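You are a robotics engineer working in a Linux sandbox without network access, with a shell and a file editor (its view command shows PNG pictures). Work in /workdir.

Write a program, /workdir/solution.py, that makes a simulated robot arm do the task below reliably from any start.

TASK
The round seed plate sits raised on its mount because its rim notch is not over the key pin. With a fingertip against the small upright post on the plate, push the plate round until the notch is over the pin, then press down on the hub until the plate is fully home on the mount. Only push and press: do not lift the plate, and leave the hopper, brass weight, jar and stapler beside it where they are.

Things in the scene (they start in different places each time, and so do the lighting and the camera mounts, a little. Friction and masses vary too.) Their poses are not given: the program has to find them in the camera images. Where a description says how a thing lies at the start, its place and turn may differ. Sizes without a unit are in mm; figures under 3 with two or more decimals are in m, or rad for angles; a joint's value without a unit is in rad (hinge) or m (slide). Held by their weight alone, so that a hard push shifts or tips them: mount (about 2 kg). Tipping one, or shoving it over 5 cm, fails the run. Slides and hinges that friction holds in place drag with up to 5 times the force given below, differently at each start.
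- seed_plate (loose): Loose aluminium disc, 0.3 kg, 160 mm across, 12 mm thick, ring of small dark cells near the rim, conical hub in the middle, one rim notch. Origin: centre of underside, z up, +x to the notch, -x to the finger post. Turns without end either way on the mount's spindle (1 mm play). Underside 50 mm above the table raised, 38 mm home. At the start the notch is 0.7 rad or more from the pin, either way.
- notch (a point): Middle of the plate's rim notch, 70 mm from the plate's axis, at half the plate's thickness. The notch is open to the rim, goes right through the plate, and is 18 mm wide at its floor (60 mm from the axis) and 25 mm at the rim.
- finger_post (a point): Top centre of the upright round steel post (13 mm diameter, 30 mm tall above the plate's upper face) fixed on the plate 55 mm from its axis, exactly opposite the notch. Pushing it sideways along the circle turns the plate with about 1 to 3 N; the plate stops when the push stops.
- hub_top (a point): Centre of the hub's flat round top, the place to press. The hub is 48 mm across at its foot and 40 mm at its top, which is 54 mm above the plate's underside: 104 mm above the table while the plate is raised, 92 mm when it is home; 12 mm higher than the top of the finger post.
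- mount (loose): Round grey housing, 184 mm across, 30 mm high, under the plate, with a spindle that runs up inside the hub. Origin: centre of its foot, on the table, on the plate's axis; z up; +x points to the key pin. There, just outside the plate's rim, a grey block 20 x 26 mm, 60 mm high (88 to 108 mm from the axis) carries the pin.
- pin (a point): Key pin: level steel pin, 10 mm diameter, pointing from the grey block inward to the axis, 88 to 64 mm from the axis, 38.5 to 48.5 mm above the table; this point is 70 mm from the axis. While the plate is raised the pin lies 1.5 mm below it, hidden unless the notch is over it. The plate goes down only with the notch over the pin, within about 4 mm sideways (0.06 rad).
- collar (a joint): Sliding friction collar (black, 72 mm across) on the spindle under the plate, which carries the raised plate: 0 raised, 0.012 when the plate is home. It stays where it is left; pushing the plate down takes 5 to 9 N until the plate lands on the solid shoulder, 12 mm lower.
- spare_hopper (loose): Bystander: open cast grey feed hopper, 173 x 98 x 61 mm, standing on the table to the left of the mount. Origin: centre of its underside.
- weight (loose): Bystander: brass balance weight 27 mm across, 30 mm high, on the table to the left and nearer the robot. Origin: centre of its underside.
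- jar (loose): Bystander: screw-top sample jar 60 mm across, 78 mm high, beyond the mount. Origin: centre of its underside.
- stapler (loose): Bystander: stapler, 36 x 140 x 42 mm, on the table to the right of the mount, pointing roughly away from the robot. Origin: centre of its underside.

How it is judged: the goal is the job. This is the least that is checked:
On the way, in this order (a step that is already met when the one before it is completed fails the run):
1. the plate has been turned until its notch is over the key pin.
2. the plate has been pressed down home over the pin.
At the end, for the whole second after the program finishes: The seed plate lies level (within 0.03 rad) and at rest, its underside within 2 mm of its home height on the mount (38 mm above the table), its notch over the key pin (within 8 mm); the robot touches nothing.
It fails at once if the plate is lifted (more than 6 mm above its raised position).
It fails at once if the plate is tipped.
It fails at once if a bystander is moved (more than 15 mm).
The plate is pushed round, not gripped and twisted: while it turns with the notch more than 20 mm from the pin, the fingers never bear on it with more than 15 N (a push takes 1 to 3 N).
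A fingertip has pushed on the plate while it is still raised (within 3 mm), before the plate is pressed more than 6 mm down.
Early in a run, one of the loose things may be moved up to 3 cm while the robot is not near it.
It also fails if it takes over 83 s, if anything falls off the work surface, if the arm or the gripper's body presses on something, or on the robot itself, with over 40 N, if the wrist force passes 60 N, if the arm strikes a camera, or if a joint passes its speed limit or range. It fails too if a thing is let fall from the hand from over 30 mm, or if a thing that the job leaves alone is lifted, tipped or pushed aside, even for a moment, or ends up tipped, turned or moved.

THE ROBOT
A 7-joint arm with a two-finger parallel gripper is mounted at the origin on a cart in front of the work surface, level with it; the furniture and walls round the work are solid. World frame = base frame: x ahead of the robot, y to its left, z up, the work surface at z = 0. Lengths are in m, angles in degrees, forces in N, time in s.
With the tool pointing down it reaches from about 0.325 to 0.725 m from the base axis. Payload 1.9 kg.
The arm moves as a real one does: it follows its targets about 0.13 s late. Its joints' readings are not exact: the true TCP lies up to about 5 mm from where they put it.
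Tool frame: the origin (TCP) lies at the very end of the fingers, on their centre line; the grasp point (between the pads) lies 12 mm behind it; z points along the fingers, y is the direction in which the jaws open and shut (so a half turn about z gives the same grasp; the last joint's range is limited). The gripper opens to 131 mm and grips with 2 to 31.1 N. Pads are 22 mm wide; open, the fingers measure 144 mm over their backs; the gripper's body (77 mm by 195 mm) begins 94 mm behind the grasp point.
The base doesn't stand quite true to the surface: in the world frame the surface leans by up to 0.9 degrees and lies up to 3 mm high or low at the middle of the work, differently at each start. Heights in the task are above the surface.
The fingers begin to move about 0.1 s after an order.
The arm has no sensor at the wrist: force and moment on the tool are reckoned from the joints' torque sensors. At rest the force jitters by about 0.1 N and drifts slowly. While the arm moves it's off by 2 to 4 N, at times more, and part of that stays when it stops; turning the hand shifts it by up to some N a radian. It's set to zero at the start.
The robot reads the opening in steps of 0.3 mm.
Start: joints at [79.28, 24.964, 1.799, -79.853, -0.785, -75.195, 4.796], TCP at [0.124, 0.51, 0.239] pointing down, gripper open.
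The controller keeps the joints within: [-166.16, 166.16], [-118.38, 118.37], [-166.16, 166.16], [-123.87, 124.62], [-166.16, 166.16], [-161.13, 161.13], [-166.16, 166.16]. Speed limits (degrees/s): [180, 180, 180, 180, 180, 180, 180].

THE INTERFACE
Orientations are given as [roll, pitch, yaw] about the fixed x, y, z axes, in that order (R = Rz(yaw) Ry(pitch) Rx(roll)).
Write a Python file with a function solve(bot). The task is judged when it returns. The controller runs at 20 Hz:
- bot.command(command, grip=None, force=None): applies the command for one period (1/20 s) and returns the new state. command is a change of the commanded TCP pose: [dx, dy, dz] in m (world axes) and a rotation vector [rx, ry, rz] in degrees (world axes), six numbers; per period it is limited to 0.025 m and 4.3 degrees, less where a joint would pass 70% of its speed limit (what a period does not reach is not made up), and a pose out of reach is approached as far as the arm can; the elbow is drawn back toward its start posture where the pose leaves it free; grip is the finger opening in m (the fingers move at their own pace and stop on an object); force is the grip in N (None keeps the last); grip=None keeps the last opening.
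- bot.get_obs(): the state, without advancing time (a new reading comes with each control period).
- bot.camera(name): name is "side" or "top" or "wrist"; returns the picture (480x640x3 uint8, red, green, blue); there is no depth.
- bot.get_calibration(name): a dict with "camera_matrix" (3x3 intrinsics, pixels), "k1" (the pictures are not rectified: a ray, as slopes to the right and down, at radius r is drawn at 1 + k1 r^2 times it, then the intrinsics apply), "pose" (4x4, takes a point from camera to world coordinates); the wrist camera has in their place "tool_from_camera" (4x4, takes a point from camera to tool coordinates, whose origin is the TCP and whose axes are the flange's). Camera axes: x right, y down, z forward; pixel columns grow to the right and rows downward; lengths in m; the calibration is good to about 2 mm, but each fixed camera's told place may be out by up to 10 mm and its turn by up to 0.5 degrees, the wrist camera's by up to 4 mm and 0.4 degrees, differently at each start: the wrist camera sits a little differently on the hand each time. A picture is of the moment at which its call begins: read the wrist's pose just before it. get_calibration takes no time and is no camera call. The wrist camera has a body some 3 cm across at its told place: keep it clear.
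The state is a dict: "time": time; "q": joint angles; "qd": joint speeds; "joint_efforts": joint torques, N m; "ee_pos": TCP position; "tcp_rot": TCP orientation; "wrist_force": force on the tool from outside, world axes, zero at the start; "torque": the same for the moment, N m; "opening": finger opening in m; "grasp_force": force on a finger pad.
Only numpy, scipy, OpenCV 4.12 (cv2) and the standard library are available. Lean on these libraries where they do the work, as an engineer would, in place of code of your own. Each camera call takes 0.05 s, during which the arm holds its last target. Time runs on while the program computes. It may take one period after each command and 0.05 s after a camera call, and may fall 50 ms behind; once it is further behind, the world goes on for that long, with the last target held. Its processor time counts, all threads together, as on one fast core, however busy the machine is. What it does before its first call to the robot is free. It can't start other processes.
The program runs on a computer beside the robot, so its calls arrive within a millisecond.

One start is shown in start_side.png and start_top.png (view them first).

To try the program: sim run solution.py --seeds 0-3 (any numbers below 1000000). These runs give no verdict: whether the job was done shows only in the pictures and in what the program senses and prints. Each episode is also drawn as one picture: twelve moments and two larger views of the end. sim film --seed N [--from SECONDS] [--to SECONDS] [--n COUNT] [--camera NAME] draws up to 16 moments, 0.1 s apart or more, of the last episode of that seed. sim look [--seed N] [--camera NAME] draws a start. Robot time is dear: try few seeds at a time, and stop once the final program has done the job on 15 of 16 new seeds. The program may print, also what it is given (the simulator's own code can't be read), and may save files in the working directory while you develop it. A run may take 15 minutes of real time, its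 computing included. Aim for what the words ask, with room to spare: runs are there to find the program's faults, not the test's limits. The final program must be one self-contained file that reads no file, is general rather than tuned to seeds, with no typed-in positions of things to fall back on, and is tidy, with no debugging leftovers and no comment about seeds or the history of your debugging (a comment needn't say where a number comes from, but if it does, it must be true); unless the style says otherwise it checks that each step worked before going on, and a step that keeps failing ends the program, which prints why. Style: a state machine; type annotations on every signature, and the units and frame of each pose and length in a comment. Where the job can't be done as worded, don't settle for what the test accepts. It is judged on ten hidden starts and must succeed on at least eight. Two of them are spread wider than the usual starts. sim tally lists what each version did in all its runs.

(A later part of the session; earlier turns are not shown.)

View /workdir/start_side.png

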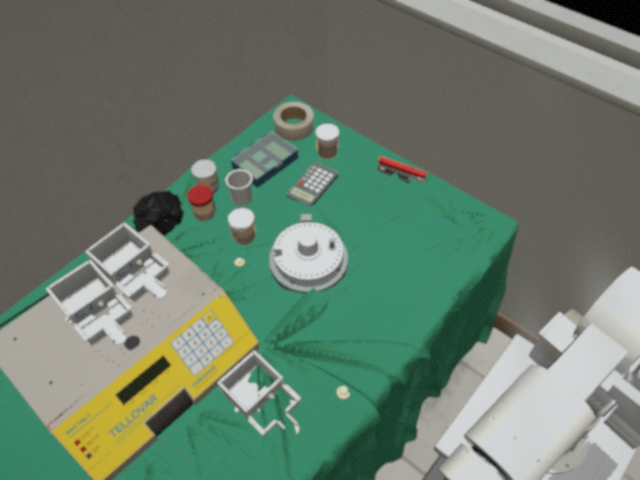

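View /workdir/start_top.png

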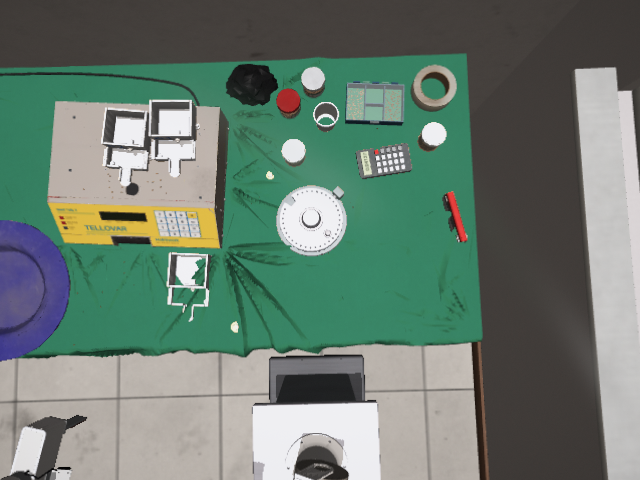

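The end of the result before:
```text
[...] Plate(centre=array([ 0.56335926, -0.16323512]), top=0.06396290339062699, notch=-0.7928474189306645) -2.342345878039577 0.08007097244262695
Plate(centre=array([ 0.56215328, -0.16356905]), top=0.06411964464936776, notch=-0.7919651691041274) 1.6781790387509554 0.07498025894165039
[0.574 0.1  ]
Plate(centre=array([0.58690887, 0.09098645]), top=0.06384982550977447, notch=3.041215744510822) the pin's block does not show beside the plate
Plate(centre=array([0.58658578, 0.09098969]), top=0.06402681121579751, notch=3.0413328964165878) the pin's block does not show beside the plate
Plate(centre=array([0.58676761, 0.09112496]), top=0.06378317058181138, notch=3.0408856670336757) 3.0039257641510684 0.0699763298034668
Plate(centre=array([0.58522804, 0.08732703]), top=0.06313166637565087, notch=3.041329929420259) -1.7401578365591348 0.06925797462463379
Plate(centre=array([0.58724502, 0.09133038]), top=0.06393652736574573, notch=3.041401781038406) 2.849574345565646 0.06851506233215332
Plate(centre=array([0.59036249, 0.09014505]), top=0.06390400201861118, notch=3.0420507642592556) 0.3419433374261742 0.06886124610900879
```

```bash
cd /workdir; sim run dev.py --seeds 0-1
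cat > a2.py <<'E'
import pickle,sys,numpy as np,cv2
np.set_printoptions(precision=2,suppress=True,linewidth=200)
log,shots=pickle.load(open(sys.argv[1],'rb'))
for i,(o,p,ph) in enumerate(log):
    if ph in sys.argv[2:] and i%(2 if ph=='bear_down' else 4)==0: print(ph,round(o['time'],2),'cmd z %.1f'%(p[2]*1e3),'z %.2f'%(o['ee_pos'][2]*1e3),(o['ee_pos']-p[:3])*1e3,o['wrist_force'],round(o['grasp_force'],1),round(o['q'][6]))
E
```

```text
seed 0: ran (37.29 s, 0.44 s of it while the program computed)
  peaks (forces smoothed over 0.04 s; joint_speed as a share of its limit): {'wrist_N': 22.41, 'joint_speed': 0.4}
  printed:
      6.9 s: +2.024 rad to turn, plate 0.0 mm down
        [ 0.6049 -0.0979] 0.0664 goal 0.597 lead 0.000 None
     17.3 s: +0.211 rad to turn, plate 0.1 mm down
        [ 0.6049 -0.0979] 0.0664 goal 0.597 lead -0.031 Stroke(sense=1.0, end=0.4172469730102557, half_turns=0)
     25.4 s: -0.008 rad to turn, plate 0.1 mm down
        [ 0.6049 -0.0979] 0.0664 goal 0.597 lead -0.023 Stroke(sense=1.0, end=0.6279862977620301, half_turns=0)
     35.8 s: -0.026 rad to turn, plate 12.2 mm down
        [ 0.6049 -0.0979] 0.0664 goal 0.597 lead -0.005 Stroke(sense=1.0, end=0.6279862977620301, half_turns=0)
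    Done: plate 12.2 mm down, notch 1.8 mm from the pin.
    data/r_31024.pkl
seed 1: ran (44.98 s, 0.38 s of it while the program computed)
  peaks (forces smoothed over 0.04 s; joint_speed as a share of its limit): {'wrist_N': 23.31, 'joint_speed': 0.4}
  printed:
      6.2 s: -2.697 rad to turn, plate 0.0 mm down
        [0.5865 0.0906] 0.0637 goal 3.486 lead 0.000 None
     16.3 s: -1.368 rad to turn, plate 0.3 mm down
        [0.5865 0.0906] 0.0637 goal 3.486 lead 0.020 Stroke(sense=-1.0, end=4.834223942223732, half_turns=-2)
     26.4 s: -0.176 rad to turn, plate 0.0 mm down
        [0.5865 0.0906] 0.0637 goal 3.486 lead -0.004 Stroke(sense=-1.0, end=3.665551523248006, half_turns=-1)
     33.2 s: +0.005 rad to turn, plate 0.1 mm down
        [0.5865 0.0906] 0.0637 goal 3.486 lead -0.008 Stroke(sense=-1.0, end=3.4892062738821923, half_turns=-1)
     43.6 s: +0.012 rad to turn, plate 12.2 mm down
        [0.5865 0.0906] 0.0637 goal 3.486 lead -0.016 Stroke(sense=-1.0, end=3.4892062738821923, half_turns=-1)
    Done: plate 12.2 mm down, notch 0.9 mm from the pin.
    data/r_48547.pkl
seed 0 drawn, picture: /workdir/pics/film_5_0.png
seed 1 drawn, picture: /workdir/pics/film_5_1.png
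2 run
```

```bash
cd /workdir; python3 a2.py data/r_31024.pkl bear_down sweep; python3 a2.py data/r_48547.pkl bear_down
cat > a3.py <<'E'
import pickle,sys,numpy as np,cv2
rows=[]
for f in sys.argv[1:]:
    log,shots=pickle.load(open(f,'rb')); w=[s[1][:,:,::-1][0:400,110:510] for s in shots if s[0]=='wrist']
    rows.append(np.hstack([w[0],w[1],w[-3],w[-2],w[-1]]))
cv2.imwrite('m.png',np.vstack(rows))
E
python3 a3.py data/r_31024.pkl data/r_48547.pkl
```

View /workdir/m.png

View /workdir/pics/film_5_0.png

```text
sweep 10.98 cmd z 82.4 z 83.02 [-0.29  0.13  0.63] [ -1.16 -10.71  -1.33] 0.0 82
sweep 11.18 cmd z 82.4 z 81.93 [-0.59  0.23 -0.47] [ -2.53 -10.9   -1.35] 0.0 81
sweep 11.38 cmd z 82.4 z 81.87 [-1.57  0.37 -0.52] [-2.83 -9.1   0.63] 0.0 79
sweep 11.58 cmd z 82.4 z 83.06 [-1.49  0.21  0.67] [-1.45 -9.86 -0.87] 0.0 76
sweep 11.78 cmd z 82.4 z 82.97 [-2.1  -0.    0.57] [  0.15 -10.06  -1.31] 0.0 72
sweep 11.98 cmd z 82.4 z 82.89 [-2.91 -0.5   0.49] [ -2.09 -11.68  -0.45] 0.2 66
sweep 12.18 cmd z 82.4 z 82.82 [-3.24 -0.98  0.43] [-0.8  -9.62 -1.66] 0.2 60
sweep 12.38 cmd z 82.4 z 82.80 [-3.41 -1.73  0.41] [ -1.5  -11.66  -0.72] 0.2 53
sweep 12.58 cmd z 82.4 z 82.77 [-3.37 -2.45  0.37] [ 2.48 -9.09 -0.49] 0.2 45
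sweep 12.78 cmd z 82.4 z 82.71 [-3.16 -3.14  0.32] [ 2.8  -9.22  0.11] 0.2 38
sweep 12.98 cmd z 82.4 z 82.64 [-2.81 -3.72  0.25] [ 2.18 -8.4  -0.93] 0.2 30
sweep 13.18 cmd z 82.4 z 82.63 [-2.22 -4.18  0.24] [ 2.97 -8.27  0.61] 0.2 22
sweep 13.38 cmd z 82.4 z 82.63 [-1.72 -4.86  0.24] [ 3.11 -7.16 -1.09] 0.2 14
sweep 13.58 cmd z 82.4 z 82.66 [-1.07 -5.34  0.26] [ 5.28 -7.85 -0.46] 0.2 7
sweep 13.78 cmd z 82.4 z 82.70 [-0.34 -5.07  0.31] [ 3.75 -4.83 -0.32] 0.2 0
sweep 13.98 cmd z 82.4 z 82.16 [ 0.06 -4.88 -0.23] [ 4.23 -4.21  0.25] 0.2 -6
sweep 14.18 cmd z 82.4 z 81.93 [ 0.15 -4.19 -0.46] [ 4.3  -5.85  0.44] 0.2 -11
sweep 14.38 cmd z 82.4 z 81.96 [ 0.38 -3.34 -0.43] [ 3.41 -5.25  0.44] 0.2 -15
sweep 14.58 cmd z 82.4 z 82.07 [ 0.2  -1.66 -0.32] [ 3.96 -3.99 -2.12] 0.2 -18
sweep 15.18 cmd z 82.4 z 82.57 [-0.13  1.31  0.18] [ 2.97 -2.98  0.06] 0.0 -20
sweep 15.38 cmd z 82.4 z 82.34 [ 0.03  1.28 -0.05] [ 1.53 -3.72 -1.16] 0.0 -17
sweep 20.32 cmd z 82.3 z 82.69 [-0.3   0.03  0.41] [ 3.95 -3.98  0.54] 0.0 -12
sweep 20.52 cmd z 82.3 z 82.21 [-0.08 -0.88 -0.07] [ 5.22 -4.84 -0.06] 0.0 -13
sweep 20.73 cmd z 82.3 z 81.45 [-0.3  -1.15 -0.82] [ 4.45 -2.87  0.88] 0.0 -15
sweep 20.93 cmd z 82.3 z 81.96 [-0.01 -1.42 -0.31] [ 2.13 -3.21 -2.7 ] 0.0 -18
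sweep 21.12 cmd z 82.3 z 82.10 [ 0.16 -1.51 -0.17] [ 2.89 -3.04 -0.7 ] 0.0 -21
sweep 21.32 cmd z 82.3 z 82.20 [ 0.44 -1.92 -0.07] [ 2.65 -2.86 -0.17] 0.2 -25
sweep 21.52 cmd z 82.3 z 82.19 [ 0.46 -1.51 -0.08] [ 3.12 -2.19 -1.22] 0.2 -28
sweep 21.73 cmd z 82.3 z 82.18 [ 0.35 -1.06 -0.09] [ 3.09 -2.77 -0.98] 0.2 -31
sweep 21.93 cmd z 82.3 z 82.20 [ 0.24 -0.51 -0.08] [ 3.25 -2.69  0.86] 0.2 -33
sweep 22.32 cmd z 82.3 z 82.45 [-0.25  0.28  0.18] [ 2.85 -1.79 -1.36] 0.0 -34
sweep 22.52 cmd z 82.3 z 82.43 [-0.35  1.44  0.16] [ 3.79 -1.82 -0.78] 0.0 -33
sweep 22.73 cmd z 82.3 z 82.05 [-0.36  0.88 -0.22] [ 2.85 -1.52 -1.97] 0.0 -30
bear_down 27.93 cmd z 122.0 z 122.70 [-0.11  0.08  0.66] [ 2.25 -5.02  0.16] 0.0 5
bear_down 28.03 cmd z 121.4 z 122.10 [ 0.16 -0.01  0.66] [ 2.33 -5.67  1.05] 0.0 5
bear_down 28.13 cmd z 120.8 z 121.46 [ 0.18 -0.02  0.62] [ 2.91 -4.95  0.98] 0.0 5
bear_down 28.23 cmd z 120.2 z 120.80 [0.15 0.01 0.55] [ 2.98 -5.86 -0.51] 0.0 5
bear_down 28.33 cmd z 119.6 z 120.15 [0.13 0.   0.51] [ 4.08 -5.87  1.02] 0.0 5
bear_down 28.43 cmd z 119.0 z 119.51 [0.11 0.01 0.47] [ 4.32 -5.7   0.67] 0.0 5
bear_down 28.53 cmd z 118.4 z 118.90 [0.11 0.01 0.46] [ 4.72 -6.31  0.43] 0.0 5
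bear_down 28.63 cmd z 117.8 z 118.27 [0.11 0.03 0.43] [ 5.48 -5.36  0.14] 0.0 5
bear_down 28.73 cmd z 117.2 z 117.67 [0.09 0.02 0.43] [ 5.   -4.23  0.03] 0.0 5
bear_down 28.83 cmd z 116.6 z 117.05 [0.09 0.01 0.41] [ 3.51 -3.68 -0.4 ] 0.0 5
bear_down 28.93 cmd z 116.0 z 116.46 [0.1  0.02 0.42] [ 3.8  -5.58  1.01] 0.0 5
bear_down 29.03 cmd z 115.4 z 115.87 [0.1  0.01 0.43] [ 3.31 -5.57  0.72] 0.0 5
bear_down 29.13 cmd z 114.8 z 115.27 [0.09 0.01 0.42] [ 3.7  -6.34  1.05] 0.0 6
bear_down 29.23 cmd z 114.2 z 114.67 [ 0.09 -0.    0.43] [ 3.48 -6.48 -0.21] 0.0 6
bear_down 29.33 cmd z 113.6 z 114.07 [0.1  0.02 0.43] [ 3.97 -5.97  0.47] 0.0 6
bear_down 29.43 cmd z 113.0 z 113.45 [0.09 0.01 0.41] [ 4.16 -5.85 -0.26] 0.0 6
bear_down 29.53 cmd z 112.4 z 112.87 [0.09 0.   0.43] [ 2.86 -5.31 -0.39] 0.0 6
bear_down 29.63 cmd z 111.8 z 112.26 [0.08 0.01 0.42] [ 3.4  -5.76 -1.16] 0.0 6
bear_down 29.73 cmd z 111.2 z 111.67 [0.1  0.01 0.43] [ 4.42 -4.95 -0.59] 0.0 6
bear_down 29.83 cmd z 110.6 z 111.08 [0.1  0.01 0.44] [ 3.99 -4.25  0.05] 0.0 6
bear_down 29.93 cmd z 110.0 z 110.47 [0.09 0.01 0.43] [ 3.01 -4.57  0.51] 0.0 6
bear_down 30.03 cmd z 109.4 z 109.87 [ 0.09 -0.01  0.42] [ 4.27 -5.4   0.78] 0.0 6
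bear_down 30.13 cmd z 108.8 z 109.27 [0.09 0.02 0.43] [ 4.12 -4.91  1.28] 0.0 6
bear_down 30.23 cmd z 108.2 z 108.65 [0.08 0.01 0.41] [ 4.07 -4.61  0.7 ] 0.0 6
bear_down 30.33 cmd z 107.6 z 108.07 [0.09 0.02 0.43] [ 4.82 -5.77  0.49] 0.0 6
bear_down 30.43 cmd z 107.0 z 107.88 [ 0.13 -0.01  0.84] [ 4.94 -5.37  1.34] 0.6 6
bear_down 30.53 cmd z 106.4 z 107.83 [0.14 0.   1.39] [ 4.09 -5.2   3.9 ] 1.8 6
bear_down 30.63 cmd z 105.8 z 107.79 [ 0.17 -0.02  1.95] [ 3.32 -4.68  6.52] 3.1 6
bear_down 30.73 cmd z 105.2 z 107.76 [ 0.19 -0.03  2.52] [ 2.63 -4.24  8.54] 3.9 6
bear_down 30.83 cmd z 104.6 z 107.34 [ 0.2  -0.03  2.7 ] [ 2.99 -4.41  9.97] 3.9 6
bear_down 30.93 cmd z 104.0 z 106.71 [ 0.21 -0.04  2.67] [ 1.04 -4.61  9.26] 3.9 6
bear_down 31.03 cmd z 103.4 z 106.11 [ 0.21 -0.04  2.67] [ 1.98 -5.88  8.46] 3.9 6
bear_down 31.13 cmd z 102.8 z 105.50 [ 0.21 -0.02  2.66] [ 2.25 -4.86  9.15] 3.9 6
bear_down 31.23 cmd z 102.2 z 104.89 [ 0.21 -0.02  2.65] [ 2.32 -5.1   7.6 ] 3.9 6
bear_down 31.33 cmd z 101.6 z 104.30 [ 0.21 -0.01  2.66] [ 2.52 -5.17  8.29] 3.9 6
bear_down 31.43 cmd z 101.0 z 103.69 [ 0.22 -0.    2.65] [ 2.05 -4.65  8.08] 3.9 6
bear_down 31.53 cmd z 100.4 z 103.09 [ 0.21 -0.01  2.65] [ 1.07 -4.03  8.55] 3.9 6
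bear_down 31.63 cmd z 99.8 z 102.47 [0.22 0.01 2.63] [ 0.54 -4.74  9.32] 3.9 6
bear_down 31.73 cmd z 99.2 z 101.87 [0.22 0.   2.63] [ 1.63 -4.92  8.84] 3.9 6
bear_down 31.83 cmd z 98.6 z 101.27 [0.22 0.   2.63] [ 2.04 -4.14  8.96] 3.9 6
bear_down 31.93 cmd z 98.0 z 100.68 [0.24 0.02 2.64] [ 2.45 -4.7   8.42] 3.9 6
bear_down 32.03 cmd z 97.4 z 100.06 [0.22 0.03 2.62] [ 2.28 -4.1   8.93] 3.9 6
bear_down 32.13 cmd z 96.8 z 99.46 [0.22 0.01 2.62] [ 2.07 -4.83  8.82] 3.9 6
bear_down 32.23 cmd z 96.2 z 98.85 [0.22 0.02 2.61] [ 0.78 -4.33  8.35] 3.9 6
bear_down 32.33 cmd z 95.6 z 98.25 [0.22 0.02 2.6 ] [ 0.75 -3.98  8.8 ] 3.9 6
bear_down 32.43 cmd z 95.0 z 97.63 [0.21 0.02 2.59] [ 1.4  -3.94  7.62] 3.9 6
bear_down 32.53 cmd z 94.4 z 97.04 [0.23 0.02 2.6 ] [ 1.01 -4.95  7.43] 3.9 6
bear_down 32.63 cmd z 93.8 z 96.43 [0.22 0.04 2.58] [ 0.78 -6.46  8.58] 3.9 6
bear_down 32.73 cmd z 93.2 z 95.84 [0.24 0.03 2.6 ] [ 1.23 -4.3  10.45] 4.5 6
bear_down 32.83 cmd z 92.6 z 95.83 [ 0.73 -0.2   3.19] [-0.66 -4.86 11.05] 4.7 6
bear_down 32.93 cmd z 92.0 z 95.79 [ 0.87 -0.27  3.75] [-1.51 -5.12 12.56] 5.4 6
bear_down 33.03 cmd z 91.4 z 95.78 [ 1.13 -0.4   4.34] [-1.05 -4.21 13.93] 6.1 6
bear_down 33.13 cmd z 90.8 z 95.78 [ 1.37 -0.5   4.94] [-0.74 -3.43 14.86] 6.8 6
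bear_down 33.23 cmd z 90.2 z 95.76 [ 1.6  -0.61  5.52] [-0.59 -4.17 16.23] 7.4 6
bear_down 33.33 cmd z 89.6 z 95.74 [ 1.83 -0.72  6.1 ] [ 0.3  -3.26 17.09] 8.1 6
bear_down 33.43 cmd z 89.0 z 95.73 [ 2.03 -0.81  6.69] [-0.04 -3.41 18.96] 8.9 6
bear_down 33.53 cmd z 88.4 z 95.70 [ 2.03 -0.81  7.26] [-0.96 -2.87 20.14] 9.6 6
bear_down 33.63 cmd z 87.8 z 95.70 [ 2.07 -0.84  7.86] [-1.16 -2.83 21.45] 10.4 6
bear_down 33.73 cmd z 87.8 z 95.69 [ 2.08 -0.82  7.85] [-1.4  -2.65 22.11] 10.7 6
bear_down 35.67 cmd z 119.3 z 119.93 [-0.15  0.02  0.65] [-3.19  1.54  0.99] 0.0 5
bear_down 35.77 cmd z 118.7 z 119.34 [0.15 0.02 0.65] [-4.49  1.51  2.34] 0.0 5
bear_down 35.87 cmd z 118.1 z 118.71 [0.17 0.02 0.62] [-4.07  2.01  1.63] 0.0 5
bear_down 35.97 cmd z 117.5 z 118.04 [0.14 0.04 0.55] [-3.81  1.24  2.19] 0.0 5
bear_down 36.07 cmd z 116.9 z 117.39 [0.12 0.03 0.51] [-3.7   0.79  1.85] 0.0 5
bear_down 36.17 cmd z 116.3 z 116.76 [0.1  0.04 0.47] [-4.52  0.92  0.72] 0.0 5
bear_down 36.27 cmd z 115.7 z 116.15 [0.09 0.02 0.46] [-4.76  1.45  1.78] 0.0 5
bear_down 36.37 cmd z 115.1 z 115.53 [0.09 0.03 0.44] [-4.19  1.22  1.07] 0.0 5
bear_down 36.47 cmd z 114.5 z 114.93 [0.08 0.04 0.44] [-4.21  0.2   1.27] 0.0 5
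bear_down 36.57 cmd z 113.9 z 114.32 [0.09 0.02 0.43] [-2.92  0.46 -0.62] 0.0 5
bear_down 36.67 cmd z 113.3 z 113.71 [0.07 0.03 0.42] [-3.56  0.01  0.27] 0.0 5
bear_down 36.77 cmd z 112.7 z 113.10 [0.07 0.03 0.41] [-2.81  0.23  0.49] 0.0 5
bear_down 36.87 cmd z 112.1 z 112.51 [0.08 0.03 0.42] [-3.92 -0.6   1.02] 0.0 5
bear_down 36.97 cmd z 111.5 z 111.92 [0.08 0.04 0.43] [-3.44 -0.2   1.74] 0.0 5
bear_down 37.07 cmd z 110.9 z 111.31 [0.07 0.01 0.43] [-3.07 -0.3   2.36] 0.0 5
bear_down 37.17 cmd z 110.3 z 110.72 [0.07 0.02 0.43] [-3.4   0.19  0.61] 0.0 5
bear_down 37.27 cmd z 109.7 z 110.11 [0.08 0.03 0.42] [-3.47  0.57  0.12] 0.0 5
bear_down 37.37 cmd z 109.1 z 109.51 [0.07 0.04 0.43] [-3.09  0.87  0.38] 0.0 5
bear_down 37.47 cmd z 108.5 z 108.90 [0.08 0.03 0.42] [-2.51  0.7   0.46] 0.0 5
bear_down 37.57 cmd z 107.9 z 108.31 [0.07 0.04 0.42] [-3.58  1.18  0.38] 0.0 5
bear_down 37.67 cmd z 107.3 z 107.71 [0.08 0.04 0.42] [-3.28  0.38 -0.09] 0.0 5
bear_down 37.77 cmd z 106.7 z 107.11 [0.07 0.05 0.43] [-3.29  0.33  0.64] 0.0 5
bear_down 37.87 cmd z 106.1 z 106.50 [0.07 0.05 0.42] [-3.89  1.64  0.09] 0.0 5
bear_down 37.97 cmd z 105.5 z 105.91 [0.08 0.03 0.42] [-3.47  1.87  0.59] 0.0 5
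bear_down 38.07 cmd z 104.9 z 105.64 [0.08 0.02 0.75] [-3.53  1.91  1.89] 0.7 5
bear_down 38.17 cmd z 104.3 z 105.60 [0.11 0.03 1.32] [-4.04  1.88  4.28] 1.8 5
bear_down 38.27 cmd z 103.7 z 105.57 [0.14 0.03 1.88] [-4.25  1.83  6.76] 3.1 5
bear_down 38.37 cmd z 103.1 z 105.48 [0.16 0.03 2.39] [-4.43  1.09  8.3 ] 3.7 5
bear_down 38.47 cmd z 102.5 z 104.86 [0.15 0.02 2.37] [-4.98  0.44  7.83] 3.7 5
bear_down 38.57 cmd z 101.9 z 104.27 [0.16 0.01 2.39] [-5.21  1.63  8.07] 3.7 5
bear_down 38.67 cmd z 101.3 z 103.66 [0.14 0.03 2.37] [-4.99  2.11  9.31] 3.7 5
bear_down 38.77 cmd z 100.7 z 103.05 [0.14 0.02 2.37] [-5.32  2.    9.24] 3.7 5
bear_down 38.87 cmd z 100.1 z 102.44 [0.13 0.02 2.35] [-5.34  1.5   8.35] 3.7 5
bear_down 38.97 cmd z 99.5 z 101.85 [0.14 0.01 2.36] [-4.71  1.25  8.78] 3.7 5
bear_down 39.07 cmd z 98.9 z 101.23 [0.12 0.01 2.34] [-5.02  1.52  8.83] 3.7 5
bear_down 39.17 cmd z 98.3 z 100.64 [0.12 0.01 2.35] [-5.73  2.49  9.02] 3.7 5
bear_down 39.27 cmd z 97.7 z 100.01 [0.11 0.01 2.33] [-6.23  1.89  8.24] 3.7 5
bear_down 39.37 cmd z 97.1 z 99.42 [0.11 0.01 2.34] [-5.44  1.74  8.45] 3.7 5
bear_down 39.47 cmd z 96.5 z 98.82 [0.11 0.01 2.33] [-6.8   1.54  8.39] 3.7 5
bear_down 39.57 cmd z 95.9 z 98.21 [0.1  0.   2.33] [-5.86  2.15  8.92] 3.7 5
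bear_down 39.67 cmd z 95.3 z 97.61 [0.1  0.02 2.32] [-6.01  2.05  8.58] 3.7 5
bear_down 39.77 cmd z 94.7 z 96.99 [0.09 0.01 2.31] [-5.99  1.67  7.62] 3.7 5
bear_down 39.87 cmd z 94.1 z 96.39 [0.08 0.   2.3 ] [-8.    0.65  8.17] 3.7 6
bear_down 39.97 cmd z 93.5 z 95.79 [0.08 0.02 2.3 ] [-7.01  1.    8.47] 3.7 6
bear_down 40.07 cmd z 92.9 z 95.17 [0.07 0.01 2.28] [-6.58  0.52  8.45] 3.7 6
bear_down 40.17 cmd z 92.3 z 94.58 [ 0.08 -0.    2.29] [-6.17  0.95  9.1 ] 3.7 6
bear_down 40.27 cmd z 91.7 z 93.97 [ 0.06 -0.    2.28] [-7.47  1.09  7.81] 3.7 6
bear_down 40.37 cmd z 91.1 z 93.60 [0.07 0.01 2.51] [-7.71  1.75  8.8 ] 4.3 6
bear_down 40.47 cmd z 90.5 z 93.56 [ 0.07 -0.01  3.08] [-8.27  1.99 10.92] 5.1 6
bear_down 40.57 cmd z 89.9 z 93.55 [0.08 0.01 3.66] [-8.68  1.98 12.75] 6.0 6
bear_down 40.67 cmd z 89.3 z 93.54 [ 0.79 -0.07  4.25] [-7.58  1.83 14.59] 6.6 6
bear_down 40.77 cmd z 88.7 z 93.51 [ 0.83 -0.07  4.82] [-8.3   1.95 15.56] 7.3 6
bear_down 40.87 cmd z 88.1 z 93.51 [ 0.86 -0.08  5.42] [-8.53  2.09 17.34] 8.2 6
bear_down 40.97 cmd z 87.5 z 93.48 [ 0.84 -0.07  6.  ] [-8.89  2.15 19.13] 9.0 6
bear_down 41.07 cmd z 86.9 z 93.48 [ 1.67 -0.16  6.6 ] [-8.22  2.69 20.29] 9.8 6
bear_down 41.17 cmd z 86.3 z 93.47 [ 1.66 -0.15  7.18] [-8.55  2.14 21.42] 10.3 6
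bear_down 41.27 cmd z 86.0 z 93.46 [ 1.67 -0.13  7.48] [-9.28  2.65 23.23] 11.0 6
bear_down 41.37 cmd z 86.0 z 93.45 [ 1.67 -0.14  7.46] [-9.49  2.52 23.5 ] 11.1 6
```

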